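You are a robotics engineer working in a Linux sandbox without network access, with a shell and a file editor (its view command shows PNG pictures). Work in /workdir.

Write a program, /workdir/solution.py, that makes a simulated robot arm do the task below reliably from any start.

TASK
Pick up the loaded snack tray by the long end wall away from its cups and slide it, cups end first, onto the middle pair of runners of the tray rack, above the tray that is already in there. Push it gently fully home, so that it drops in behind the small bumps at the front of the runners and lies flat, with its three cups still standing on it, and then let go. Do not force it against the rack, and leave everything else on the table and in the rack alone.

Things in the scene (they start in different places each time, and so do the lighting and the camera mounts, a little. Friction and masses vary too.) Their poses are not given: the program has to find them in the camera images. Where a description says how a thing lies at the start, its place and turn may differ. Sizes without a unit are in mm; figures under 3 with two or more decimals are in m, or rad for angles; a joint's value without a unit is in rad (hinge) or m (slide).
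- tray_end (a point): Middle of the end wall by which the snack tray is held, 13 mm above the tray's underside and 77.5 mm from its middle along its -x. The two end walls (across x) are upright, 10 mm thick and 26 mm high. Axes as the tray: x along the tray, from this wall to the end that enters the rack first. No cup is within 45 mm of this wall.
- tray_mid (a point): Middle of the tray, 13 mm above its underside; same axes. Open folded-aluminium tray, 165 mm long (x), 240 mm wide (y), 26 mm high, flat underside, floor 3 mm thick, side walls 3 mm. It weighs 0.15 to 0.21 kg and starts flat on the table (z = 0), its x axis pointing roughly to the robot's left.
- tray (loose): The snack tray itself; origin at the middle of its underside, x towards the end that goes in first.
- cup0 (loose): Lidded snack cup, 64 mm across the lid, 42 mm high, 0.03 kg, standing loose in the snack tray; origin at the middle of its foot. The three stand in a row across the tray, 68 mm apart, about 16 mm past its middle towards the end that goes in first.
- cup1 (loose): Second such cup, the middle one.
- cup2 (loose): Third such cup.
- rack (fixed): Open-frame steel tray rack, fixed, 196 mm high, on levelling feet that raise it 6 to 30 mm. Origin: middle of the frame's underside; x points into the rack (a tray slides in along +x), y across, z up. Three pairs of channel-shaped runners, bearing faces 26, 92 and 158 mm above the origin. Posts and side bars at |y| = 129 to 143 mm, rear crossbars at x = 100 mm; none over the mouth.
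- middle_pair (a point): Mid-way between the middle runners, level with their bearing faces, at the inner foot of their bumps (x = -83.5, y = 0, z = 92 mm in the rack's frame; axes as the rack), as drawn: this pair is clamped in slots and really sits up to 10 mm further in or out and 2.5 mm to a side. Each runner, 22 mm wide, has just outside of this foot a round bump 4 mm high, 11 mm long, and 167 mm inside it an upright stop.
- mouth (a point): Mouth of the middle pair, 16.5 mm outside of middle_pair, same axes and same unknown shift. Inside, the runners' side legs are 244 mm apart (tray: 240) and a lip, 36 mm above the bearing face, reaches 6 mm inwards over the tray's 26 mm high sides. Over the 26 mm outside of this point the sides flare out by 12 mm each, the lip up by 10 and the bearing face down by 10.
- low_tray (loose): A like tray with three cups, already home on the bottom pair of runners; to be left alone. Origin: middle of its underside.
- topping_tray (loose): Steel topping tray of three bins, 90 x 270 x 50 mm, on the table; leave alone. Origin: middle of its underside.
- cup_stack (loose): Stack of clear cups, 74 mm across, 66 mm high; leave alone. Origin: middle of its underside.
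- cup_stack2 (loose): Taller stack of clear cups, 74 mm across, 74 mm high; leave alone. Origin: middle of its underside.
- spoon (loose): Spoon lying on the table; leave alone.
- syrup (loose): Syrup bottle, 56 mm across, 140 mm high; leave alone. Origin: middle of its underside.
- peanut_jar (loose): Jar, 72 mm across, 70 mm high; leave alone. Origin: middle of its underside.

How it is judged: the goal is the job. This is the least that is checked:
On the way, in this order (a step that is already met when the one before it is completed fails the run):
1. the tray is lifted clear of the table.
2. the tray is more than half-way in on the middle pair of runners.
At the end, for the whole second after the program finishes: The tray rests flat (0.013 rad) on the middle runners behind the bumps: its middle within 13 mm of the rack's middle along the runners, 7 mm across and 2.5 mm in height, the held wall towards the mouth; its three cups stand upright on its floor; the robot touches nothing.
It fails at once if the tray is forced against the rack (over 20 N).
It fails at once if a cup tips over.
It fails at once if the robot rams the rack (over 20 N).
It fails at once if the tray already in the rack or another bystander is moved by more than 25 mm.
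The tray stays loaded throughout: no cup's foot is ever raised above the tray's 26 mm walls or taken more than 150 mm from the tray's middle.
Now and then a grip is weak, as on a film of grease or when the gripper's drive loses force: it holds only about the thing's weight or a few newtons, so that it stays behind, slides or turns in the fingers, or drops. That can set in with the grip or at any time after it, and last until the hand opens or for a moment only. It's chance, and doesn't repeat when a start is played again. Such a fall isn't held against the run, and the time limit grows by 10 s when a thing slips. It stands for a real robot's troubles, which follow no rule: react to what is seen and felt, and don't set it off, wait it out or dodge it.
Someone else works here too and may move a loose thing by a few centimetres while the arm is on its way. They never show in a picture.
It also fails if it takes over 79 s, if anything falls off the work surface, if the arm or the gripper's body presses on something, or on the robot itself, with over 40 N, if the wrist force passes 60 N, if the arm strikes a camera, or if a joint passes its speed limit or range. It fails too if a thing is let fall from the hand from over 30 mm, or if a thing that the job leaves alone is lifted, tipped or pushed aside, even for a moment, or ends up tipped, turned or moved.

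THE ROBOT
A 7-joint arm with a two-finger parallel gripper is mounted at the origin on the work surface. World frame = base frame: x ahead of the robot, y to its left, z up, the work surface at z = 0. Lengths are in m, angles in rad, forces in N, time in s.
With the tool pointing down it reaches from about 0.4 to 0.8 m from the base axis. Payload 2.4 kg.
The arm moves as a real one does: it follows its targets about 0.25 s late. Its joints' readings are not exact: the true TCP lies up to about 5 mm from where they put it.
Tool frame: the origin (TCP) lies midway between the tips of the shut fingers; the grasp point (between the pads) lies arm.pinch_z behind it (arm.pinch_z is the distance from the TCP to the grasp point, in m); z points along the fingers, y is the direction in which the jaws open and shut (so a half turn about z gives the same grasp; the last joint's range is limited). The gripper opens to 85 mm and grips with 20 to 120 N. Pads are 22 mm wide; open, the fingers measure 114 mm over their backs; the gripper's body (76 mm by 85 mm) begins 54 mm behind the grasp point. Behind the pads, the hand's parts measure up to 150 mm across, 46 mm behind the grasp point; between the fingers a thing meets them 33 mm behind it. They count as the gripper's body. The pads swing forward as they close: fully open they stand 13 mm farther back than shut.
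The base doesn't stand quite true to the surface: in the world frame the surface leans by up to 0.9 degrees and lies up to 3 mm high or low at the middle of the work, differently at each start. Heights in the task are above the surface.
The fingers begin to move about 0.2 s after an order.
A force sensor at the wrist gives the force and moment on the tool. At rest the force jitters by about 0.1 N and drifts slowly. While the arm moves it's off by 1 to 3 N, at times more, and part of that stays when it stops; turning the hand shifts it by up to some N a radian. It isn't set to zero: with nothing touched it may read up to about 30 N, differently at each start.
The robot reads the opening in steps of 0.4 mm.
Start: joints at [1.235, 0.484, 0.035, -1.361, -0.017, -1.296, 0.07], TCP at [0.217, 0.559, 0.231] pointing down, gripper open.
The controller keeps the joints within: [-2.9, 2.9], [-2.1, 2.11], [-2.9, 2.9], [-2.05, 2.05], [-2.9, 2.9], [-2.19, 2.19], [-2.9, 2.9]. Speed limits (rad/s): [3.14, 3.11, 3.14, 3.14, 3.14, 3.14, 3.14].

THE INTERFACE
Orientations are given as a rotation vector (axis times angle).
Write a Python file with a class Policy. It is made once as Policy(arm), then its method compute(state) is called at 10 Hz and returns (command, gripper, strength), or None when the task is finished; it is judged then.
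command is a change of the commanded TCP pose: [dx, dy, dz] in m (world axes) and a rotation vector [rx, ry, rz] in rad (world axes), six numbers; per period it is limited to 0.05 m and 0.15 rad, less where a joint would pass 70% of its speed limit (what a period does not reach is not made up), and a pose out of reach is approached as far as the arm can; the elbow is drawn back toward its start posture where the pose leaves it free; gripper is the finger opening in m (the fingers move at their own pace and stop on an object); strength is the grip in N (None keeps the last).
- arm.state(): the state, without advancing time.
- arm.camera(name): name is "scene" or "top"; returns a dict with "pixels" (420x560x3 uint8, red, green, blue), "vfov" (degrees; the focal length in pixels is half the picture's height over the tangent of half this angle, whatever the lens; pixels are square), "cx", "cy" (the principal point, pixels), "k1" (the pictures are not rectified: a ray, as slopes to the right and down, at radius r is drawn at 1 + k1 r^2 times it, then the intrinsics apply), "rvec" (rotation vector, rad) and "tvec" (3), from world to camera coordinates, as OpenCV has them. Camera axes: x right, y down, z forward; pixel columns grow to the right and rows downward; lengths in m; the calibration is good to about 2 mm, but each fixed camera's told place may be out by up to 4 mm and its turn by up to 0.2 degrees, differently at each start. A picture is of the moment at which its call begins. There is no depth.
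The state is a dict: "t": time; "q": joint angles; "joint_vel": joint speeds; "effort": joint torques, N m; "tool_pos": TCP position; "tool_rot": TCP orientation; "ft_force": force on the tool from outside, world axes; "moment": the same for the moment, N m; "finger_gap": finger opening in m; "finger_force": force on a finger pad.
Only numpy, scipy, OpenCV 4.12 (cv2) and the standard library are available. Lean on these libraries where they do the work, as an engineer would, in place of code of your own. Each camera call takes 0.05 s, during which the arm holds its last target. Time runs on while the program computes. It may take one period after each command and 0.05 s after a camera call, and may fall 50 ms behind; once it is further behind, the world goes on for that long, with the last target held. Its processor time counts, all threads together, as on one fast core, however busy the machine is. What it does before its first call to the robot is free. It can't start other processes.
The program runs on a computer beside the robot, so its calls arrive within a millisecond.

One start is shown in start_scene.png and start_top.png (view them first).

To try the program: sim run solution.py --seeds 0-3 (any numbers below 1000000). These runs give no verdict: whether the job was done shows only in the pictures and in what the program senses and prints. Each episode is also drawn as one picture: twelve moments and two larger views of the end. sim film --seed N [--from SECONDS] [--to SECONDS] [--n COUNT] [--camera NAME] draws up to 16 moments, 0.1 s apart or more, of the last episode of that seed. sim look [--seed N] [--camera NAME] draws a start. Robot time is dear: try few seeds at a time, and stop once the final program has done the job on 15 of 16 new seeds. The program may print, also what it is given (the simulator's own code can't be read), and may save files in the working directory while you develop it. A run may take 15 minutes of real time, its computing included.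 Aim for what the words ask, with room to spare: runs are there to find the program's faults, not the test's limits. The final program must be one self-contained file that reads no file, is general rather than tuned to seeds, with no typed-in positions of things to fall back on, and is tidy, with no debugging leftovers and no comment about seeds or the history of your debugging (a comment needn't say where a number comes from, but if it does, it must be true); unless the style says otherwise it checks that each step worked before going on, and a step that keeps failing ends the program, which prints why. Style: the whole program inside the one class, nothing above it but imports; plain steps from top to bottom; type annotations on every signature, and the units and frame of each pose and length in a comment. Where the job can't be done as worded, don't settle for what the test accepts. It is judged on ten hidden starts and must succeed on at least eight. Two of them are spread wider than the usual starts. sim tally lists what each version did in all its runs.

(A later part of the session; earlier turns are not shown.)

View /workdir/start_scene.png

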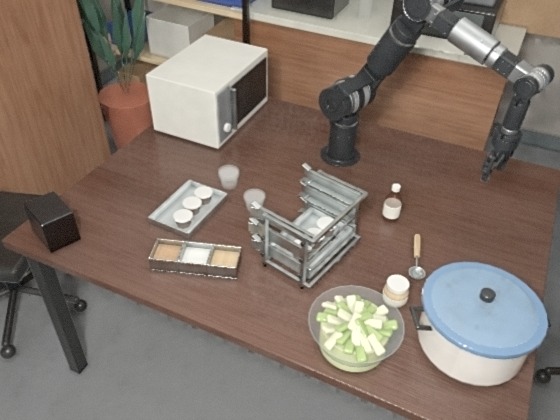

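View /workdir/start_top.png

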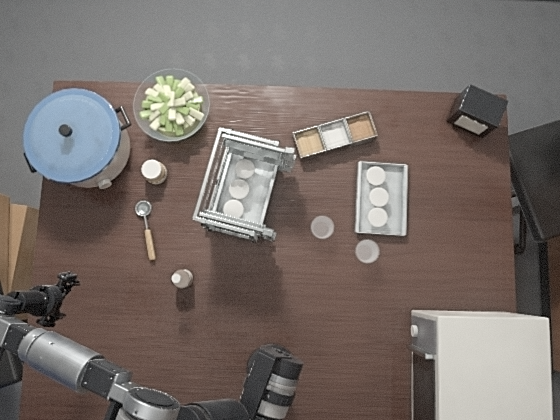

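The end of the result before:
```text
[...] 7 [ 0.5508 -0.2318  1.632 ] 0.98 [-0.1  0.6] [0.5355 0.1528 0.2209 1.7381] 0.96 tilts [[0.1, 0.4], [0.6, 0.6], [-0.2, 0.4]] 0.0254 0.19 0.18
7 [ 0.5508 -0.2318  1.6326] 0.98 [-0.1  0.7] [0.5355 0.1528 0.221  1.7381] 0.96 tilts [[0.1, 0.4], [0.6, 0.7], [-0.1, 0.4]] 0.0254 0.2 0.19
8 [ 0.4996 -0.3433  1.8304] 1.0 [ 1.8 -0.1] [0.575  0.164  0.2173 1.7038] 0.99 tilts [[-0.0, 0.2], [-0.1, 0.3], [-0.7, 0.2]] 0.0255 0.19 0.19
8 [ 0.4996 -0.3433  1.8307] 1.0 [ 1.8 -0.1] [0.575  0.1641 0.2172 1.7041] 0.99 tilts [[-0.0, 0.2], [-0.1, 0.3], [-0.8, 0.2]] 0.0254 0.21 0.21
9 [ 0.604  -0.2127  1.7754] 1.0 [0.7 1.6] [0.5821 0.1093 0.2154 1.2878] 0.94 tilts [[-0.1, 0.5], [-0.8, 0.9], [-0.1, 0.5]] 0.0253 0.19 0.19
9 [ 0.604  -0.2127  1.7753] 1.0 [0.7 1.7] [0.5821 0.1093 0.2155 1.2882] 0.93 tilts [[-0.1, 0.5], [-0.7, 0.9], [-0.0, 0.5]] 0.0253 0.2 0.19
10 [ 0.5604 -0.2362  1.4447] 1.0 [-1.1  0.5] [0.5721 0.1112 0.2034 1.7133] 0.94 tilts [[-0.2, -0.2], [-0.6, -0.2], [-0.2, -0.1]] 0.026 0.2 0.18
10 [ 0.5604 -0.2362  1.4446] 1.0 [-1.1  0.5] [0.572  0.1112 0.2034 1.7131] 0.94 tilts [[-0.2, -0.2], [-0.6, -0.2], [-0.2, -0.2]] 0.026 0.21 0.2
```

```bash
cd /workdir; cat > motion0.txt <<'E'

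    def compute(self, state):
        self.state = state
        if not hasattr(self,'goal'):
            self.goal=np.array(state['tool_pos']); self.goal_rot=Rotation.from_rotvec(state['tool_rot'])
            self.sent=self.goal.copy(); self.sent_rot=self.goal_rot; self.opening=.036; self.strength=100
        try: next(self.steps)
        except StopIteration: return None
        c=np.r_[self.goal-self.sent,(self.goal_rot*self.sent_rot.inv()).as_rotvec()]
        self.sent=self.goal.copy(); self.sent_rot=self.goal_rot
        return c,self.opening,self.strength
    def wait(self,t):
        for _ in range(round(t*10)): yield
    def move(self,p,r,speed,acc=.4):
        p0,r0=self.goal.copy(),self.goal_rot; w=(r*r0.inv()).as_rotvec(); d=np.linalg.norm(p-p0)
        n=int(np.ceil(10*max(1.57*d/speed,np.sqrt(4.93*d/acc),1.57*np.linalg.norm(w)/.9,.1)))
        for i in range(1,n+1):
            s=.5-.5*np.cos(np.pi*i/n); self.goal=p0+s*(p-p0); self.goal_rot=Rotation.from_rotvec(s*w)*r0; yield
    def job(self):
        v=self.look(); rim,q=self.find_tray(v[0]); self.align_cameras(v[1],rim); rack,q2=self.find_rack(v,rim)
        print('rim',rim,q,'rack',rack,q2)
        D=Rotation.from_matrix([[0,-1,0],[-1,0,0],[0,0,-1]])
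        yield from self.move(self.goal+[0.1,-.05,.1],self.goal_rot,.3,1)
        yield from self.move(self.place(rim,np.array([-.0775,0,.3])),self.rotation(rim)*D,.4,1)
        yield from self.move(self.place(rim,np.array([-.0775,0,.03])),self.rotation(rim)*D,.3,1)
        yield from self.wait(.6)
        v=self.look(); r2,q=self.find_tray(v[0]); print('hover',r2,q,self.state['tool_pos']-self.goal)
        rim=r2
        yield from self.move(self.place(rim,np.array([-.0775,0,-.008])),self.rotation(rim)*D,.05)
        yield from self.wait(.5)
        f0=self.state['ft_force'].copy(); self.mark('touch')
        while self.state['ft_force'][2]-f0[2]<3 and self.goal[2]>-.012:
            self.goal=self.goal-[0,0,.0006]; yield
        z=self.state['tool_pos'][2]; print('touch',z,self.goal[2]); self.mark('touched')
        self.goal=np.r_[self.goal[:2],z+.003]
        yield from self.wait(.5)
        self.opening=0.;self.mark('close')
        yield from self.wait(1.2)
        self.mark('lift')
        R=self.rotation(rack)
        yield from self.move(self.goal+[0,0,.015],self.goal_rot,.03)
        yield from self.wait(.5)
        tgt=self.place(rack,np.array([-.233-.0775,0,.092-.196+.007+.006]))
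        yield from self.move(np.r_[self.goal[:2],tgt[2]],self.goal_rot,.1)
        self.mark('carry')
        yield from self.move(tgt,R*D,.1)
        yield from self.wait(.7)
        self.mark('look')
        for i in range(2):
            v=self.look()
            g=np.r_[self.goal+R.apply([.0775,0,.02]),rack[3:]]
            g=self.best_pose(v[0],self.poses_around(g,.015,.05),self.rim_outline)
            h,q=self.fit(v,g,self.rim_outline,[.01,.01,.01,.02,.02,.05])
            loc=R.inv().apply(h[:3]-rack[:3])+[0,0,.196-.092-.026]; ang=(R.inv()*self.rotation(h)).as_rotvec()
            print('inhand',loc,np.degrees(ang),q,'tcp->rim',R.inv().apply(h[:3]-self.state['tool_pos']))
            if i==0:
                dr=Rotation.from_rotvec(R.apply(-ang*[0,1,1]))
                yield from self.move(self.place(rack,np.array([-.233,0,.092-.196+.007+.026]))+dr.apply(self.goal-h[:3]),dr*self.goal_rot,.03)
                yield from self.wait(.7)
        self.mark('insert'); f0=self.state['ft_force'].copy()
        for i in range(300):
            f=R.inv().apply(self.state['ft_force']-f0)
            if np.linalg.norm(f)>6: break
            self.goal=self.goal+R.apply([.0015 if i<138 else .0005,0,0]); yield
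        self.goal=self.state['tool_pos']-R.apply([.001,0,0]); self.mark('stop')
        yield from self.wait(1)
        self.mark('down')
        for i in range(30):
            f=R.inv().apply(self.state['ft_force']-f0)
            if f[2]>5: break
            self.goal=self.goal+R.apply([0,0,-.0004]); yield
        self.goal=self.state['tool_pos'].copy(); self.mark('open'); self.opening=.03
        yield from self.wait(1)
        self.look()
        yield from self.move(self.goal+[0,0,.05],self.goal_rot,.05)
        yield from self.wait(.5)
        self.rack=rack
E
cat > wrap.txt <<'E'


import pickle as _pk
np.set_printoptions(suppress=True,linewidth=200,precision=4)
_Base=Policy
class _Arm:
    def __init__(s,a,L): s.a=a; s.L=L; s.pinch_z=a.pinch_z
    def state(s): return s.a.state()
    def camera(s,n):
        c=s.a.camera(n); s.L['cams'].append((s.L['log'][-1][0]['t'] if s.L['log'] else 0,n,c)); return c
class Policy(_Base):
    def __init__(s,arm):
        s.L={'cams':[],'log':[],'marks':[]}; super().__init__(_Arm(arm,s.L)); s.tag=None
    def mark(s,m): s.L['marks'].append((s.state['t'],m))
    def dump(s):
        s.L['rack']=getattr(s,'rack',None); _pk.dump(s.L,open(f'/workdir/logs/{s.tag}.pkl','wb'))
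    def compute(s,st):
        if s.tag is None: s.tag='%05d'%(abs(st['ft_force']).sum()*1000); print('tag',s.tag)
        r=super().compute(st)
        s.L['log'].append((st,s.goal.copy(),s.goal_rot.as_rotvec()))
        if r is None or len(s.L['log'])%10==0: s.dump()
        return r
E
mkdir -p logs; cat head.txt vision.txt motion0.txt wrap.txt > dev.py; sim run dev.py --seeds 0
```

```text
seed 0: ran (48.38 s, 0.17 s of it while the program computed)
  peaks (forces smoothed over 0.04 s; joint_speed as a share of its limit): {'wrist_N': 9.39, 'joint_speed': 0.26}
  printed:
    tag 34136
    rim [ 0.5683 -0.2776  0.026   0.      0.      1.2698] 1.0 rack [ 0.5404  0.0999  0.2263  0.0062 -0.0018  1.7039] 0.9948186528497409
    hover [ 0.5686 -0.2774  0.026   0.      0.      1.2707] 0.6015625 [-0.      0.0005  0.0002]
    touch 0.0033728109380484587 0.0006000000000000067
    inhand [-0.229  -0.0018  0.0088] [-0.0895  1.2205  0.0579] 0.5703125 tcp->rim [ 0.0811 -0.0017  0.0204]
    inhand [-0.2335 -0.0002  0.0069] [0.1105 0.2606 0.0311] 0.59375 tcp->rim [ 0.0809 -0.0022  0.0224]
seed 0 drawn, picture: /workdir/pics/film_13_0.png
1 run
```

View /workdir/pics/film_13_0.png

```bash
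cd /workdir; cat > show.py <<'E'
import pickle,sys,numpy as np,cv2
from scipy.spatial.transform import Rotation as Rot
np.set_printoptions(suppress=True,linewidth=220,precision=2,formatter={'float':lambda x:'%7.2f'%x})
L=pickle.load(open(f'logs/{sys.argv[1]}.pkl','rb')); t0,t1,sk=map(float,sys.argv[2:5])
r=L['rack']; R=(Rot.from_rotvec(r[3:]*[1,1,0])*Rot.from_rotvec(r[3:]*[0,0,1])).inv(); o=r[:3]+R.inv().apply([0,0,-.104])
print([(round(t,1),m) for t,m in L['marks']])
S=[x for x in L['log'] if t0<=x[0]['t']<=t1]; s0=S[0][0]
for s,g,gr in S[::int(sk)]:
    print('%.1f'%s['t'],R.apply(s['tool_pos']-o)*1e3,'lag',R.apply(g-s['tool_pos'])*1e3,'F',R.apply(s['ft_force']-s0['ft_force']),'Mcm',R.apply(s['moment']-s0['moment'])*100,'%.1f %.0f'%(s['finger_gap']*1e3,s['finger_force']))
E
cat > cams.py <<'E'
import pickle,sys,numpy as np,cv2
L=pickle.load(open(f'logs/{sys.argv[1]}.pkl','rb'))
T=[c['pixels'][90:300,170:470,::-1] for t,n,c in L['cams'] if n=='top'];S=[c['pixels'][110:320,110:410,::-1] for t,n,c in L['cams'] if n=='scene']
I=[np.hstack(x) for x in zip(T,S)][1:]
if len(I)%2:I.append(I[0]*0)
cv2.imwrite('m.png',cv2.resize(np.vstack([np.hstack(I[i:i+2]) for i in range(0,len(I),2)]),None,fx=1.6,fy=1.6,interpolation=cv2.INTER_CUBIC))
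E
python3 show.py 34136 11 27 2;python3 show.py 34136 27 49 2; python3 cams.py 34136
```

View /workdir/m.png

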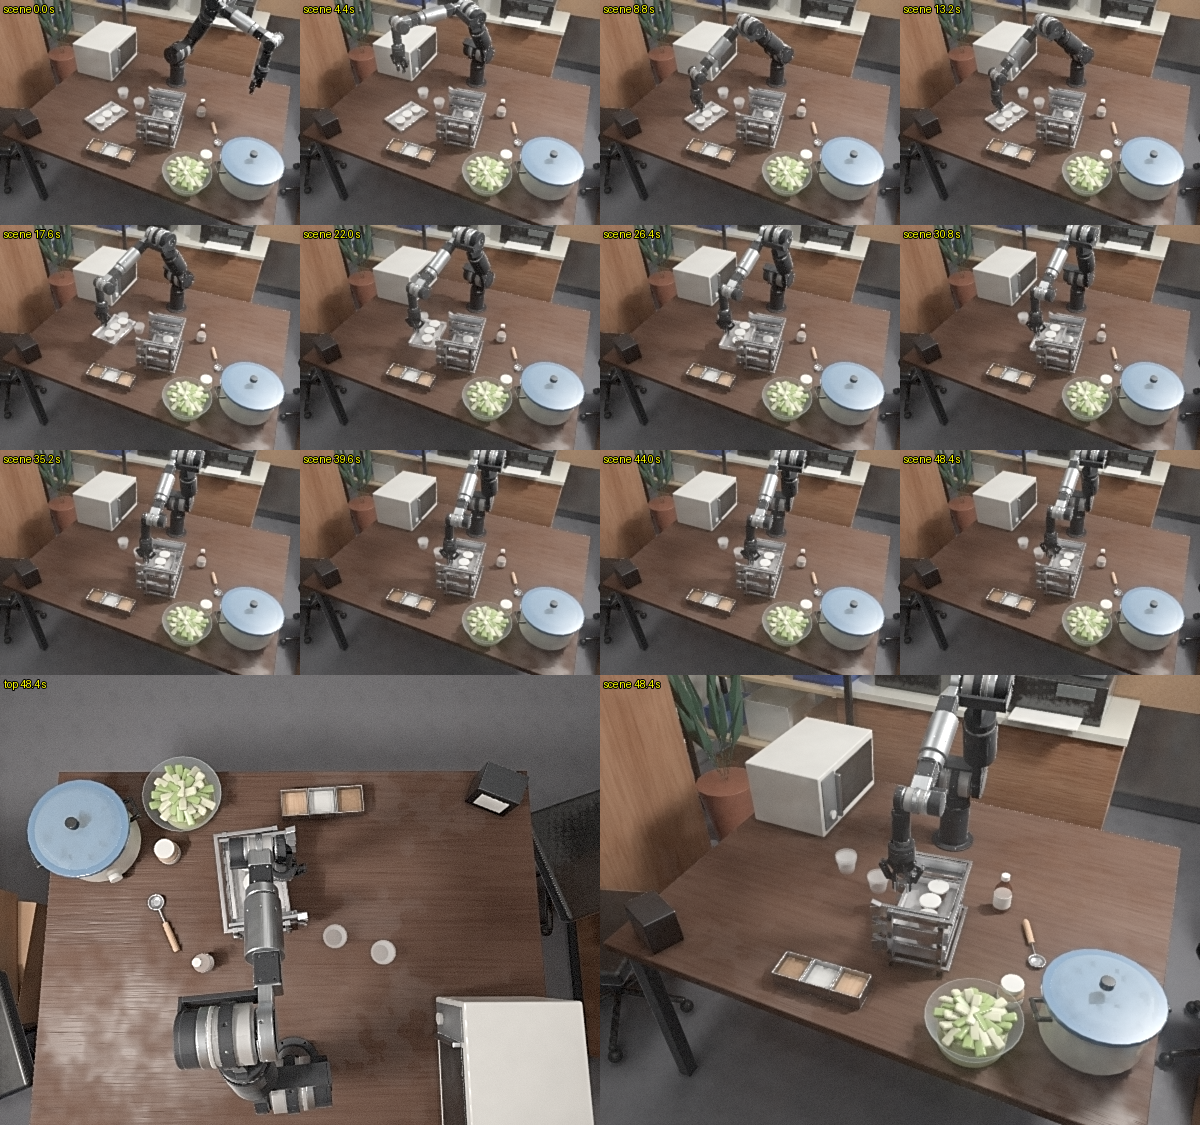

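```text
[(8.6, 'touch'), (11.5, 'touched'), (12.0, 'close'), (13.2, 'lift'), (16.3, 'carry'), (19.4, 'look'), (20.5, 'insert'), (41.2, 'stop'), (42.2, 'down'), (43.9, 'open')]
11.1 [-449.03   54.92 -114.13] lag [  -0.36    0.26   -2.97] F [   0.00    0.00    0.00] Mcm [   0.00    0.00    0.00] 36.2 0
11.3 [-449.05   54.93 -115.32] lag [  -0.35    0.25   -2.98] F [  -0.12    0.41   -0.01] Mcm [   0.45    0.79   -0.47] 36.2 0
11.5 [-449.06   54.92 -116.13] lag [  -0.31    0.25    3.00] F [   1.34    1.27    5.62] Mcm [  16.98  -37.29    3.52] 36.2 3
11.7 [-449.18   54.80 -116.13] lag [  -0.19    0.36    3.00] F [   1.18    1.60    5.92] Mcm [  20.03  -38.21    3.57] 36.2 3
11.9 [-448.91   55.08 -114.42] lag [  -0.46    0.09    1.28] F [  -0.28   -0.07   -0.26] Mcm [  -1.28    1.80   -0.61] 36.2 0
12.1 [-449.06   54.92 -112.74] lag [  -0.31    0.25   -0.39] F [  -0.07   -0.38   -0.25] Mcm [  -1.66    1.11   -0.02] 36.2 0
12.3 [-449.07   54.89 -112.32] lag [  -0.30    0.28   -0.81] F [  -0.11   -0.22   -0.37] Mcm [  -0.18    1.61   -0.53] 22.8 0
12.5 [-449.21   55.01 -111.91] lag [  -0.16    0.16   -1.22] F [  -0.17    0.35    2.33] Mcm [   4.25   -1.32    0.13] 7.8 99
12.7 [-449.20   54.99 -111.91] lag [  -0.16    0.18   -1.22] F [  -0.13    0.61    3.26] Mcm [   8.53   -4.88    0.07] 7.8 99
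12.9 [-449.20   55.00 -111.93] lag [  -0.16    0.17   -1.20] F [  -0.60    0.18    3.78] Mcm [   0.48    4.29   -2.92] 7.8 99
13.1 [-449.20   54.99 -111.92] lag [  -0.17    0.18   -1.21] F [  -1.13   -0.11    4.17] Mcm [  -3.36    9.91   -2.77] 7.8 99
13.3 [-449.20   54.99 -111.92] lag [  -0.15    0.17    0.99] F [  -1.02    0.22    4.93] Mcm [   1.50    6.41   -1.40] 7.8 99
13.5 [-448.87   54.96 -111.91] lag [  -0.45    0.19    6.27] F [  -0.42    0.27   -0.71] Mcm [   0.74    5.13   -1.53] 7.8 98
13.7 [-448.00   55.41 -109.35] lag [  -1.30   -0.28    9.02] F [  -0.18   -0.23   -2.70] Mcm [   7.85   20.42   -0.24] 7.8 98
13.9 [-448.16   55.68 -103.73] lag [  -1.12   -0.55    5.60] F [   0.42    0.21   -2.37] Mcm [   7.86   18.36   -1.91] 7.8 98
14.1 [-448.79   54.99  -98.94] lag [  -0.49    0.13    0.81] F [   0.20    0.01   -2.26] Mcm [   9.93   19.93   -0.50] 7.8 98
14.3 [-448.87   54.98  -97.59] lag [  -0.41    0.15   -0.54] F [  -0.01    0.13   -2.39] Mcm [  10.03   19.27    0.31] 7.8 98
14.5 [-448.88   54.94  -97.36] lag [  -0.39    0.18    0.08] F [  -0.10    0.08   -2.43] Mcm [   8.94   21.07   -0.21] 7.8 98
14.7 [-448.90   54.94  -97.08] lag [  -0.34    0.17    6.45] F [  -0.07    0.02   -2.69] Mcm [   9.27   19.95   -0.02] 7.8 98
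14.9 [-448.83   54.98  -94.02] lag [  -0.33    0.10   15.91] F [  -0.40   -0.11   -2.93] Mcm [   7.88   20.83   -2.58] 7.8 98
15.1 [-448.88   54.90  -85.25] lag [  -0.18    0.13   23.99] F [  -0.03    0.20   -2.34] Mcm [   7.71   20.62   -3.31] 7.8 98
15.3 [-448.95   54.82  -71.33] lag [  -0.00    0.16   29.24] F [  -0.14   -0.19   -2.88] Mcm [   8.91   20.53   -2.31] 7.8 98
15.5 [-448.99   54.77  -53.86] lag [   0.15    0.15   30.94] F [  -0.16    0.20   -2.60] Mcm [   8.38   20.82   -2.37] 7.8 98
15.7 [-448.96   54.73  -34.90] lag [   0.22    0.15   28.83] F [  -0.11   -0.83   -2.71] Mcm [   7.38   19.59   -1.38] 7.8 98
15.9 [-448.69   54.58  -16.74] lag [   0.02    0.27   23.19] F [   0.01   -0.22   -2.51] Mcm [   9.64   18.83    2.72] 7.8 98
16.1 [-448.53   54.52   -1.47] lag [  -0.10    0.31   14.57] F [  -0.21   -0.26   -2.19] Mcm [   9.98   19.47    1.43] 7.8 98
16.3 [-448.34   54.48    8.99] lag [   0.31    0.11    4.96] F [  -0.23   -0.04   -2.21] Mcm [   9.99   19.38   -1.35] 7.8 98
16.5 [-448.06   54.44   13.56] lag [   4.70   -1.69    0.36] F [   0.01   -0.14   -2.50] Mcm [   8.19   19.72   -0.67] 7.8 98
16.7 [-447.13   53.59   15.17] lag [  12.78   -4.42   -1.31] F [  -0.16   -0.03   -2.36] Mcm [   7.73   22.89   -0.29] 7.8 98
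16.9 [-440.48   51.74   15.06] lag [  18.88   -7.64   -1.29] F [  -0.55   -0.34   -2.15] Mcm [   7.20   22.55   -0.23] 7.8 98
17.1 [-429.77   47.25   14.86] lag [  23.78   -9.34   -1.20] F [  -0.32   -0.49   -1.84] Mcm [   5.52   20.28    0.54] 7.8 98
17.3 [-416.02   41.70   14.75] lag [  27.45  -10.71   -1.21] F [  -0.55   -0.54   -2.38] Mcm [   3.81   24.17    0.47] 7.8 98
17.5 [-399.95   35.26   14.63] lag [  29.41  -11.42   -1.22] F [   0.13   -0.48   -3.20] Mcm [   3.26   23.54   -1.16] 7.8 98
17.7 [-382.47   28.32   14.50] lag [  29.34  -11.39   -1.20] F [   0.69    0.34   -2.61] Mcm [   1.62   24.07   -3.95] 7.8 98
17.9 [-364.76   21.27   14.36] lag [  27.24  -10.55   -1.18] F [   0.53   -0.46   -3.04] Mcm [  -1.80   23.15   -4.71] 7.8 98
18.1 [-348.04   14.65   14.24] lag [  23.27   -8.98   -1.14] F [   1.00   -0.29   -2.39] Mcm [  -5.04   22.15   -6.14] 7.8 98
18.3 [-333.44    8.87   14.15] lag [  17.68   -6.78   -1.11] F [   0.21   -0.37   -2.55] Mcm [  -4.96   22.94   -3.96] 7.8 98
18.5 [-321.96    4.36   14.04] lag [  10.87   -4.12   -1.04] F [   0.51   -0.51   -2.51] Mcm [  -7.72   22.34   -5.76] 7.8 98
18.7 [-314.35    1.31   13.98] lag [   3.85   -1.31   -0.98] F [   0.68   -0.30   -2.53] Mcm [  -5.81   23.26   -2.54] 7.8 98
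18.9 [-310.29   -0.54   13.94] lag [  -0.21    0.54   -0.94] F [   0.56   -0.33   -2.64] Mcm [  -8.82   23.49   -2.98] 7.8 98
19.1 [-310.17    0.10   14.03] lag [  -0.33   -0.10   -1.03] F [  -0.18   -0.45   -2.63] Mcm [  -8.40   25.70   -3.23] 7.8 98
19.3 [-310.00    0.29   14.28] lag [  -0.50   -0.29   -1.28] F [   0.34   -0.30   -2.51] Mcm [  -7.96   23.50   -4.08] 7.8 98
19.6 [-310.18   -0.19   14.03] lag [  -2.95    1.60   -3.66] F [   0.37   -0.48   -2.60] Mcm [  -7.25   24.40   -2.37] 7.8 98
19.8 [-310.14   -0.66   13.09] lag [  -3.85    2.55   -3.60] F [   0.69   -0.31   -2.23] Mcm [  -7.41   22.64   -3.45] 7.8 98
20.0 [-313.05    1.18   10.95] lag [  -0.94    0.70   -1.46] F [   0.16   -0.02   -2.33] Mcm [  -6.12   27.81   -4.50] 7.8 98
20.2 [-313.25    1.29   10.48] lag [  -0.74    0.59   -0.99] F [   0.68   -0.34   -1.96] Mcm [  -5.86   26.74   -4.82] 7.8 98
20.4 [-314.52    2.03   10.51] lag [   0.52   -0.15   -1.02] F [   0.19   -0.04   -2.33] Mcm [  -4.67   30.36   -5.54] 7.8 98
20.7 [-313.94    1.76   10.46] lag [   2.94    0.12   -0.96] F [   0.45   -0.38   -2.59] Mcm [  -8.13   28.19   -6.72] 7.8 98
20.9 [-312.63    1.30   10.48] lag [   4.63    0.58   -0.99] F [   0.15   -0.27   -2.29] Mcm [  -6.82   28.77   -4.80] 7.8 98
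21.1 [-309.63    1.58    9.81] lag [   4.63    0.30   -0.32] F [   0.39   -0.36   -2.52] Mcm [  -7.55   28.49   -4.38] 7.8 98
21.3 [-306.69    1.59   10.31] lag [   4.69    0.29   -0.82] F [   0.68   -0.30   -2.10] Mcm [  -5.96   27.37   -3.63] 7.8 98
21.5 [-303.71    1.62   10.45] lag [   4.72    0.26   -0.96] F [   0.69   -0.11   -2.33] Mcm [  -6.52   26.84   -3.69] 7.8 98
21.7 [-300.74    1.63   10.46] lag [   4.74    0.25   -0.97] F [   0.48   -0.21   -2.88] Mcm [  -7.73   28.95   -4.96] 7.8 98
21.9 [-297.74    1.64   10.45] lag [   4.74    0.24   -0.96] F [   0.23   -0.04   -2.41] Mcm [  -7.20   29.21   -7.57] 7.8 98
22.1 [-294.74    1.62   10.47] lag [   4.74    0.26   -0.98] F [   0.33    0.00   -2.20] Mcm [  -5.22   28.32   -4.86] 7.8 98
22.3 [-291.74    1.63   10.45] lag [   4.74    0.25   -0.96] F [   0.52    0.07   -2.49] Mcm [  -5.84   27.88   -3.10] 7.8 98
22.5 [-288.74    1.63   10.45] lag [   4.74    0.25   -0.96] F [   0.51   -0.44   -2.44] Mcm [  -8.57   27.14   -4.99] 7.8 98
22.7 [-285.75    1.63   10.46] lag [   4.75    0.25   -0.97] F [   0.10   -0.22   -2.70] Mcm [  -8.04   27.24   -3.81] 7.8 98
22.9 [-282.74    1.64   10.44] lag [   4.74    0.24   -0.95] F [   0.88   -0.28   -2.41] Mcm [  -7.01   28.11   -4.66] 7.8 98
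23.1 [-279.73    1.63   10.45] lag [   4.73    0.25   -0.96] F [  -0.10   -0.13   -2.10] Mcm [  -7.60   29.08   -4.73] 7.8 98
23.3 [-276.73    1.63   10.44] lag [   4.73    0.25   -0.95] F [   0.63    0.01   -2.62] Mcm [  -6.49   26.98   -3.19] 7.8 98
23.5 [-273.75    1.63   10.45] lag [   4.75    0.25   -0.96] F [   0.38   -0.15   -2.42] Mcm [  -6.89   27.58   -4.25] 7.8 98
23.7 [-270.75    1.65   10.44] lag [   4.76    0.24   -0.95] F [   0.06    0.42   -2.32] Mcm [  -4.45   29.50   -2.36] 7.8 98
23.9 [-267.75    1.62   10.46] lag [   4.75    0.26   -0.97] F [   0.13   -0.04   -2.11] Mcm [  -5.46   29.56   -3.81] 7.8 98
24.1 [-264.73    1.64   10.45] lag [   4.73    0.24   -0.96] F [   0.46   -0.37   -3.29] Mcm [  -6.49   30.28   -3.64] 7.8 98
24.3 [-261.75    1.64   10.45] lag [   4.75    0.24   -0.96] F [   0.14   -0.55   -2.44] Mcm [  -8.20   29.74   -4.16] 7.8 98
24.5 [-258.73    1.62   10.46] lag [   4.73    0.26   -0.97] F [   0.22    0.05   -2.35] Mcm [  -6.59   27.11   -2.56] 7.8 98
24.7 [-255.74    1.61   10.46] lag [   4.74    0.27   -0.97] F [   0.65   -0.14   -2.22] Mcm [  -8.43   28.77   -5.78] 7.8 98
24.9 [-252.74    1.57   10.47] lag [   4.74    0.31   -0.98] F [   0.63   -0.05   -2.39] Mcm [  -9.45   28.61   -6.63] 7.8 98
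25.1 [-249.75    1.61   10.46] lag [   4.75    0.27   -0.97] F [   0.22   -0.40   -2.56] Mcm [ -10.99   29.44   -8.56] 7.8 98
25.3 [-246.75    1.60   10.47] lag [   4.75    0.28   -0.98] F [   0.19   -0.27   -2.35] Mcm [ -12.11   29.50  -10.98] 7.8 98
25.5 [-243.74    1.61   10.46] lag [   4.74    0.27   -0.96] F [   0.44   -0.73   -2.55] Mcm [ -13.43   28.50   -8.57] 7.8 98
25.7 [-240.74    1.63   10.45] lag [   4.75    0.25   -0.96] F [   0.28   -0.43   -2.16] Mcm [ -12.80   30.24   -9.34] 7.8 98
25.9 [-237.73    1.62   10.45] lag [   4.73    0.26   -0.95] F [   0.52   -0.29   -2.15] Mcm [ -13.92   28.57   -9.79] 7.8 98
26.1 [-234.74    1.63   10.45] lag [   4.75    0.25   -0.96] F [   0.26   -0.49   -1.94] Mcm [ -13.87   29.81  -12.28] 7.8 98
26.3 [-231.74    1.63   10.46] lag [   4.74    0.25   -0.97] F [   0.17   -0.09   -2.53] Mcm [ -13.41   30.09  -11.44] 7.8 98
26.5 [-228.74    1.63   10.44] lag [   4.74    0.25   -0.95] F [  -0.16   -0.12   -2.40] Mcm [ -11.80   31.22   -9.29] 7.8 98
26.7 [-225.74    1.63   10.45] lag [   4.74    0.25   -0.95] F [   0.25   -0.27   -2.60] Mcm [ -11.98   31.24   -6.55] 7.8 98
26.9 [-222.74    1.63   10.45] lag [   4.75    0.25   -0.96] F [   0.10   -0.32   -2.54] Mcm [ -14.85   30.73  -10.02] 7.8 98
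[(8.6, 'touch'), (11.5, 'touched'), (12.0, 'close'), (13.2, 'lift'), (16.3, 'carry'), (19.4, 'look'), (20.5, 'insert'), (41.2, 'stop'), (42.2, 'down'), (43.9, 'open')]
27.1 [-219.74    1.62   10.47] lag [   4.74    0.26   -0.98] F [   0.00    0.00    0.00] Mcm [   0.00    0.00    0.00] 7.8 98
27.3 [-216.73    1.62   10.45] lag [   4.74    0.26   -0.96] F [  -0.01   -0.28   -0.14] Mcm [  -1.74   -1.12    3.71] 7.8 98
27.5 [-213.74    1.62   10.46] lag [   4.75    0.26   -0.96] F [   0.49    0.15    0.30] Mcm [  -2.56   -2.42    2.06] 7.8 98
27.7 [-210.73    1.60   10.46] lag [   4.73    0.28   -0.97] F [   0.26    0.29   -0.02] Mcm [  -1.63   -0.76    0.88] 7.8 98
27.9 [-207.75    1.61   10.46] lag [   4.75    0.27   -0.97] F [   0.13    0.29    0.21] Mcm [  -4.46   -1.41    1.46] 7.8 98
28.1 [-204.75    1.62   10.46] lag [   4.75    0.26   -0.97] F [   0.06    0.01    0.54] Mcm [  -2.52   -0.17    4.26] 7.8 98
28.3 [-201.74    1.62   10.45] lag [   4.75    0.26   -0.96] F [   0.03    0.32    0.07] Mcm [  -3.85    0.53   -0.15] 7.8 98
28.5 [-198.74    1.61   10.46] lag [   4.74    0.27   -0.97] F [  -0.18   -0.11    0.13] Mcm [  -6.73   -0.87   -0.28] 7.8 98
28.7 [-195.74    1.61   10.46] lag [   4.74    0.27   -0.97] F [   0.04   -0.55    0.32] Mcm [  -7.15    0.01   -0.06] 7.8 98
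28.9 [-192.73    1.62   10.45] lag [   4.74    0.26   -0.96] F [   0.24    0.06    0.04] Mcm [  -7.19   -1.45    0.98] 7.8 98
29.1 [-189.74    1.60   10.46] lag [   4.74    0.28   -0.97] F [  -0.20   -0.60    0.15] Mcm [  -8.07   -0.17    2.91] 7.8 98
29.3 [-186.74    1.61   10.45] lag [   4.75    0.27   -0.96] F [  -0.22   -0.33    0.09] Mcm [  -9.76    1.23   -0.40] 7.8 98
29.5 [-183.75    1.60   10.46] lag [   4.76    0.28   -0.97] F [  -0.02   -0.75   -0.18] Mcm [ -11.15    0.04    0.83] 7.8 98
29.7 [-180.75    1.60   10.46] lag [   4.76    0.28   -0.97] F [  -0.08   -0.50   -0.24] Mcm [ -11.96    1.98    0.88] 7.8 98
29.9 [-177.75    1.59   10.47] lag [   4.76    0.29   -0.97] F [   0.41   -0.48    0.03] Mcm [ -12.88    0.10   -2.28] 7.8 98
30.1 [-174.75    1.61   10.45] lag [   4.75    0.27   -0.96] F [  -0.22   -0.77    0.30] Mcm [ -15.85    2.44   -0.94] 7.8 98
30.3 [-171.74    1.60   10.46] lag [   4.74    0.28   -0.97] F [  -0.12   -0.88    0.36] Mcm [ -16.47    1.23   -0.04] 7.8 98
30.5 [-168.75    1.59   10.45] lag [   4.75    0.29   -0.96] F [  -0.18   -1.01    0.03] Mcm [ -19.64    2.80   -1.86] 7.8 98
30.7 [-165.74    1.58   10.47] lag [   4.74    0.30   -0.98] F [  -0.13   -0.90    0.32] Mcm [ -20.26    2.08   -1.96] 7.8 98
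30.9 [-162.74    1.59   10.45] lag [   4.74    0.29   -0.96] F [  -0.14   -1.04    0.52] Mcm [ -22.62    3.03   -0.96] 7.8 98
31.1 [-159.75    1.57   10.46] lag [   4.76    0.31   -0.97] F [  -0.27   -1.04    0.20] Mcm [ -26.00    2.47   -1.00] 7.8 98
31.3 [-156.76    1.57   10.47] lag [   4.77    0.31   -0.98] F [   0.04   -1.69   -0.29] Mcm [ -28.58    3.66   -1.21] 7.8 98
31.5 [-153.74    1.56   10.46] lag [   4.75    0.32   -0.97] F [  -0.10   -1.64    0.20] Mcm [ -30.56    2.92    1.12] 7.8 98
31.7 [-150.74    1.56   10.47] lag [   4.75    0.33   -0.98] F [  -0.26   -1.73    0.22] Mcm [ -32.37    5.04    1.41] 7.8 98
31.9 [-147.76    1.56   10.47] lag [   4.76    0.32   -0.98] F [  -0.28   -1.80    0.32] Mcm [ -35.03    6.87    0.39] 7.8 98
32.1 [-144.74    1.55   10.47] lag [   4.75    0.33   -0.98] F [  -0.13   -2.14    0.36] Mcm [ -38.86    4.79   -0.70] 7.8 98
32.3 [-141.74    1.55   10.48] lag [   4.75    0.33   -0.99] F [  -0.33   -2.00    0.03] Mcm [ -39.27    5.53    0.95] 7.8 98
32.5 [-138.75    1.55   10.47] lag [   4.76    0.33   -0.98] F [  -0.13   -2.14    0.29] Mcm [ -42.42    6.76   -1.07] 7.8 98
32.7 [-135.76    1.55   10.48] lag [   4.77    0.33   -0.99] F [  -0.77   -2.18    0.33] Mcm [ -45.49    7.47   -1.72] 7.8 98
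32.9 [-132.75    1.55   10.48] lag [   4.76    0.33   -0.98] F [  -0.60   -2.06    0.28] Mcm [ -47.60    7.92   -2.21] 7.8 98
33.1 [-129.77    1.55   10.48] lag [   4.78    0.33   -0.99] F [  -0.34   -2.64    0.57] Mcm [ -51.47    7.60   -3.61] 7.8 98
33.3 [-126.76    1.55   10.47] lag [   4.77    0.33   -0.98] F [  -0.40   -3.35    0.24] Mcm [ -56.60    9.80   -5.96] 7.8 98
33.5 [-123.75    1.54   10.48] lag [   4.76    0.34   -0.99] F [  -0.27   -3.09    0.22] Mcm [ -59.33   10.04   -5.77] 7.8 98
33.7 [-120.77    1.54   10.48] lag [   4.77    0.34   -0.98] F [  -0.52   -3.38    0.18] Mcm [ -62.38   10.36   -6.38] 7.8 98
33.9 [-117.77    1.53   10.49] lag [   4.77    0.35   -1.00] F [  -0.82   -3.45    0.46] Mcm [ -65.49   10.85   -6.10] 7.8 98
34.1 [-114.76    1.53   10.48] lag [   4.77    0.35   -0.99] F [  -0.56   -3.47    0.28] Mcm [ -68.39   12.20   -6.61] 7.8 98
34.3 [-111.77    1.54   10.48] lag [   4.77    0.34   -0.99] F [  -0.80   -3.83    0.24] Mcm [ -73.76   13.83   -6.65] 7.8 98
34.5 [-108.76    1.53   10.49] lag [   2.76    0.35   -0.99] F [  -0.80   -4.03    0.31] Mcm [ -76.21   14.39   -6.92] 7.8 98
34.7 [-106.60    1.53   10.49] lag [   1.60    0.35   -1.00] F [  -0.49   -4.17    0.70] Mcm [ -80.55   13.74   -7.07] 7.8 98
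34.9 [-105.44    1.54   10.48] lag [   1.44    0.34   -0.98] F [  -0.49   -4.38    0.67] Mcm [ -84.11   15.10   -4.75] 7.8 98
35.1 [-104.42    1.54   10.47] lag [   1.43    0.34   -0.98] F [  -0.83   -4.58    0.22] Mcm [ -86.18   15.35   -4.43] 7.8 98
35.3 [-103.44    1.54   10.48] lag [   1.44    0.34   -0.99] F [  -0.84   -4.24    0.13] Mcm [ -85.18   15.36   -4.41] 7.8 98
35.5 [-102.42    1.53   10.48] lag [   1.43    0.35   -0.99] F [  -0.88   -4.12   -0.00] Mcm [ -85.06   16.37   -4.07] 7.8 98
35.7 [-101.43    1.54   10.48] lag [   1.43    0.34   -0.99] F [  -1.12   -4.50    0.12] Mcm [ -86.48   15.68   -4.60] 7.8 98
35.9 [-100.43    1.53   10.48] lag [   1.44    0.35   -0.99] F [  -1.07   -3.97    0.09] Mcm [ -83.78   16.17   -3.21] 7.8 98
36.1 [ -99.44    1.53   10.49] lag [   1.45    0.36   -0.99] F [  -0.98   -4.33    0.51] Mcm [ -86.06   15.14   -3.09] 7.8 98
36.3 [ -98.44    1.53   10.49] lag [   1.45    0.35   -1.00] F [  -0.79   -4.58    0.50] Mcm [ -87.06   15.63   -3.80] 7.8 98
36.5 [ -97.39    1.58   10.48] lag [   1.39    0.30   -0.98] F [  -0.75   -4.50    0.23] Mcm [ -87.32   15.36   -7.15] 7.8 98
36.7 [ -96.48    1.57   10.47] lag [   1.49    0.31   -0.98] F [  -0.74   -4.28    0.29] Mcm [ -86.55   15.20   -8.16] 7.8 98
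36.9 [ -95.43    1.56   10.47] lag [   1.43    0.32   -0.98] F [  -0.85   -4.15    0.30] Mcm [ -87.07   15.41   -6.48] 7.8 98
37.1 [ -94.45    1.56   10.46] lag [   1.45    0.32   -0.97] F [  -0.86   -4.38    0.21] Mcm [ -87.48   15.96   -5.76] 7.8 98
37.3 [ -93.44    1.56   10.47] lag [   1.45    0.32   -0.98] F [  -1.14   -4.39    0.42] Mcm [ -88.28   17.83   -6.32] 7.8 98
37.5 [ -92.44    1.56   10.48] lag [   1.44    0.32   -0.98] F [  -1.20   -4.61    0.28] Mcm [ -88.53   16.28   -6.62] 7.8 98
37.7 [ -91.44    1.55   10.47] lag [   1.45    0.33   -0.98] F [  -1.30   -4.36    0.41] Mcm [ -88.56   16.69   -5.65] 7.8 98
37.9 [ -90.46    1.56   10.48] lag [   1.46    0.32   -0.99] F [  -1.13   -4.37    0.47] Mcm [ -88.03   16.97   -6.20] 7.8 98
38.1 [ -89.46    1.57   10.46] lag [   1.47    0.31   -0.97] F [  -0.77   -4.26    0.35] Mcm [ -87.98   15.14   -5.63] 7.8 98
38.3 [ -88.46    1.56   10.48] lag [   1.47    0.32   -0.99] F [  -1.16   -4.65    0.02] Mcm [ -90.45   17.79   -5.56] 7.8 98
38.5 [ -87.47    1.55   10.48] lag [   1.48    0.33   -0.99] F [  -1.15   -4.76    0.27] Mcm [ -89.54   16.92   -5.51] 7.8 98
38.7 [ -86.50    1.55   10.47] lag [   1.50    0.33   -0.98] F [  -0.72   -4.61   -0.02] Mcm [ -89.14   16.14   -4.65] 7.8 98
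38.9 [ -85.47    1.55   10.49] lag [   1.47    0.33   -0.99] F [  -0.91   -4.61    0.06] Mcm [ -90.01   17.70   -6.12] 7.8 98
39.1 [ -84.47    1.55   10.48] lag [   1.48    0.33   -0.98] F [  -0.56   -4.66    0.06] Mcm [ -89.07   15.79   -4.97] 7.8 98
39.3 [ -83.49    1.54   10.48] lag [   1.50    0.34   -0.99] F [  -0.58   -4.51    0.06] Mcm [ -90.50   14.47   -5.75] 7.8 98
39.5 [ -82.49    1.53   10.49] lag [   1.49    0.35   -1.00] F [  -0.47   -4.42    0.26] Mcm [ -89.60   14.55   -5.23] 7.8 98
39.7 [ -81.51    1.53   10.49] lag [   1.51    0.35   -1.00] F [  -0.44   -4.55    0.45] Mcm [ -89.88   15.76   -4.51] 7.8 98
39.9 [ -80.50    1.52   10.49] lag [   1.50    0.36   -1.00] F [  -0.40   -4.62    0.30] Mcm [ -90.77   14.21   -4.86] 7.8 98
40.1 [ -79.51    1.53   10.49] lag [   1.51    0.36   -0.99] F [  -0.47   -4.29    0.09] Mcm [ -89.47   15.23   -4.73] 7.8 98
40.3 [ -78.51    1.53   10.48] lag [   1.52    0.35   -0.99] F [  -0.67   -4.63    0.27] Mcm [ -89.85   15.30   -4.22] 7.8 98
40.5 [ -77.52    1.52   10.50] lag [   1.52    0.36   -1.01] F [  -0.59   -4.51    0.23] Mcm [ -90.52   14.91   -3.88] 7.8 98
40.7 [ -76.53    1.52   10.50] lag [   1.53    0.36   -1.01] F [  -0.50   -4.55    0.26] Mcm [ -91.53   14.73   -5.04] 7.8 98
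40.9 [ -75.53    1.52   10.49] lag [   1.53    0.36   -1.00] F [  -0.28   -4.21    0.51] Mcm [ -90.11   13.31   -3.33] 7.8 98
41.1 [ -74.74    1.50   10.52] lag [   1.74    0.38   -1.03] F [  -2.02   -4.34    0.29] Mcm [ -90.99   40.95   -1.04] 7.8 98
41.3 [ -74.70    1.52   10.58] lag [  -1.01    0.01   -0.05] F [  -4.10   -4.82   -0.01] Mcm [ -95.42   78.73    4.35] 7.8 98
41.5 [ -74.70    1.52   10.59] lag [  -1.01   -0.00   -0.06] F [  -3.18   -5.22   -0.31] Mcm [-101.34   66.34   -6.31] 7.8 98
41.7 [ -74.73    1.52   10.59] lag [  -0.98    0.00   -0.06] F [  -1.80   -5.36   -0.43] Mcm [-105.54   40.22  -11.98] 7.8 98
41.9 [ -74.71    1.52   10.65] lag [  -1.00    0.00   -0.12] F [  -1.75   -5.51   -0.70] Mcm [-106.78   44.60   -9.02] 7.8 98
42.1 [ -74.73    1.53   10.67] lag [  -0.98   -0.01   -0.14] F [  -0.91   -5.45   -0.94] Mcm [-108.64   32.29   -7.36] 7.8 98
42.3 [ -74.76    1.51   10.71] lag [  -0.95    0.01   -0.97] F [  -0.89   -5.48   -0.88] Mcm [-108.46   28.25   -6.37] 7.8 98
42.5 [ -74.73    1.54   10.69] lag [  -0.98   -0.02   -1.75] F [  -0.78   -5.83   -0.89] Mcm [-113.16   25.85   -7.20] 7.8 98
42.7 [ -74.75    1.51   10.70] lag [  -0.96    0.01   -2.57] F [  -0.40   -5.41   -0.61] Mcm [-105.69   22.17   -6.79] 7.8 98
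42.9 [ -74.77    1.50   10.64] lag [  -0.94    0.02   -3.31] F [  -0.24   -3.88    0.37] Mcm [ -74.06   11.04   -4.32] 7.8 98
43.1 [ -74.78    1.46    9.42] lag [  -0.93    0.06   -2.88] F [  -0.19   -2.77    1.08] Mcm [ -49.59    2.04   -6.71] 7.8 98
43.3 [ -74.79    1.45    8.15] lag [  -0.92    0.07   -2.41] F [   0.06   -2.05    1.02] Mcm [ -37.49   -3.50   -8.39] 7.8 98
43.5 [ -74.90    1.45    7.19] lag [  -0.81    0.08   -2.26] F [   0.71   -1.63    0.73] Mcm [ -31.13  -10.02   -5.59] 7.8 98
43.7 [ -75.13    1.46    6.40] lag [  -0.58    0.06   -2.27] F [   0.77   -0.69    2.10] Mcm [ -25.75  -10.79   -0.56] 7.8 98
43.9 [ -75.42    1.36    6.28] lag [   0.00    0.00    0.00] F [   1.67    1.56    8.94] Mcm [  20.05  -31.09    3.79] 7.8 99
44.1 [ -75.44    1.36    6.24] lag [   0.02   -0.01    0.04] F [   2.29    2.31   11.88] Mcm [  33.64  -42.29    3.02] 7.8 100
44.3 [ -75.48    1.61    6.06] lag [   0.06   -0.26    0.22] F [   0.47    0.49    2.52] Mcm [   7.30  -25.13    6.06] 29.8 0
44.5 [ -75.43    2.03    6.06] lag [   0.01   -0.67    0.22] F [   0.58    0.70    2.53] Mcm [   8.28  -25.07    6.12] 29.8 0
44.7 [ -75.45    1.64    6.39] lag [   0.03   -0.28   -0.11] F [   0.40    0.67    2.59] Mcm [   8.19  -25.37    6.91] 29.8 0
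44.9 [ -75.42    1.33    6.84] lag [  -0.00    0.02   -0.08] F [   0.33    0.66    2.62] Mcm [   8.53  -25.62    7.79] 29.8 0
45.2 [ -75.33    1.22    7.30] lag [  -0.06    0.13    3.19] F [   0.00    0.75    2.55] Mcm [   8.77  -23.84    6.66] 29.8 0
45.4 [ -75.11    1.22    9.02] lag [  -0.25    0.10    8.37] F [   0.11    0.76    2.12] Mcm [   8.28  -24.35    6.59] 29.8 0
45.6 [ -74.96    1.15   13.86] lag [  -0.35    0.16   12.54] F [  -0.03    0.70    2.50] Mcm [   8.78  -24.84    7.38] 29.8 0
45.8 [ -74.79    1.07   21.42] lag [  -0.46    0.21   14.74] F [   0.33    0.75    2.73] Mcm [   8.85  -25.84    7.12] 29.8 0
46.0 [ -74.89    1.03   30.59] lag [  -0.30    0.23   14.58] F [   0.18    0.53    2.03] Mcm [   8.42  -24.65    7.60] 29.8 0
46.2 [ -74.99    1.01   40.00] lag [  -0.17    0.23   12.06] F [   0.04    0.69    2.86] Mcm [   9.48  -25.65    6.38] 29.8 0
46.4 [ -75.05    1.02   48.22] lag [  -0.08    0.21    7.58] F [   0.32    0.57    2.53] Mcm [   7.48  -25.24    6.69] 29.8 0
46.6 [ -74.57    0.94   53.97] lag [  -0.56    0.29    2.31] F [   0.36    0.31    2.69] Mcm [   8.20  -25.07    6.40] 29.8 0
46.8 [ -74.50    0.96   56.50] lag [  -0.63    0.26   -0.22] F [   0.28    0.59    2.59] Mcm [   8.00  -24.21    6.56] 29.8 0
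47.0 [ -74.74    1.04   57.00] lag [  -0.39    0.19   -0.72] F [   0.41    0.37    2.55] Mcm [   7.12  -25.02    5.95] 29.8 0
```

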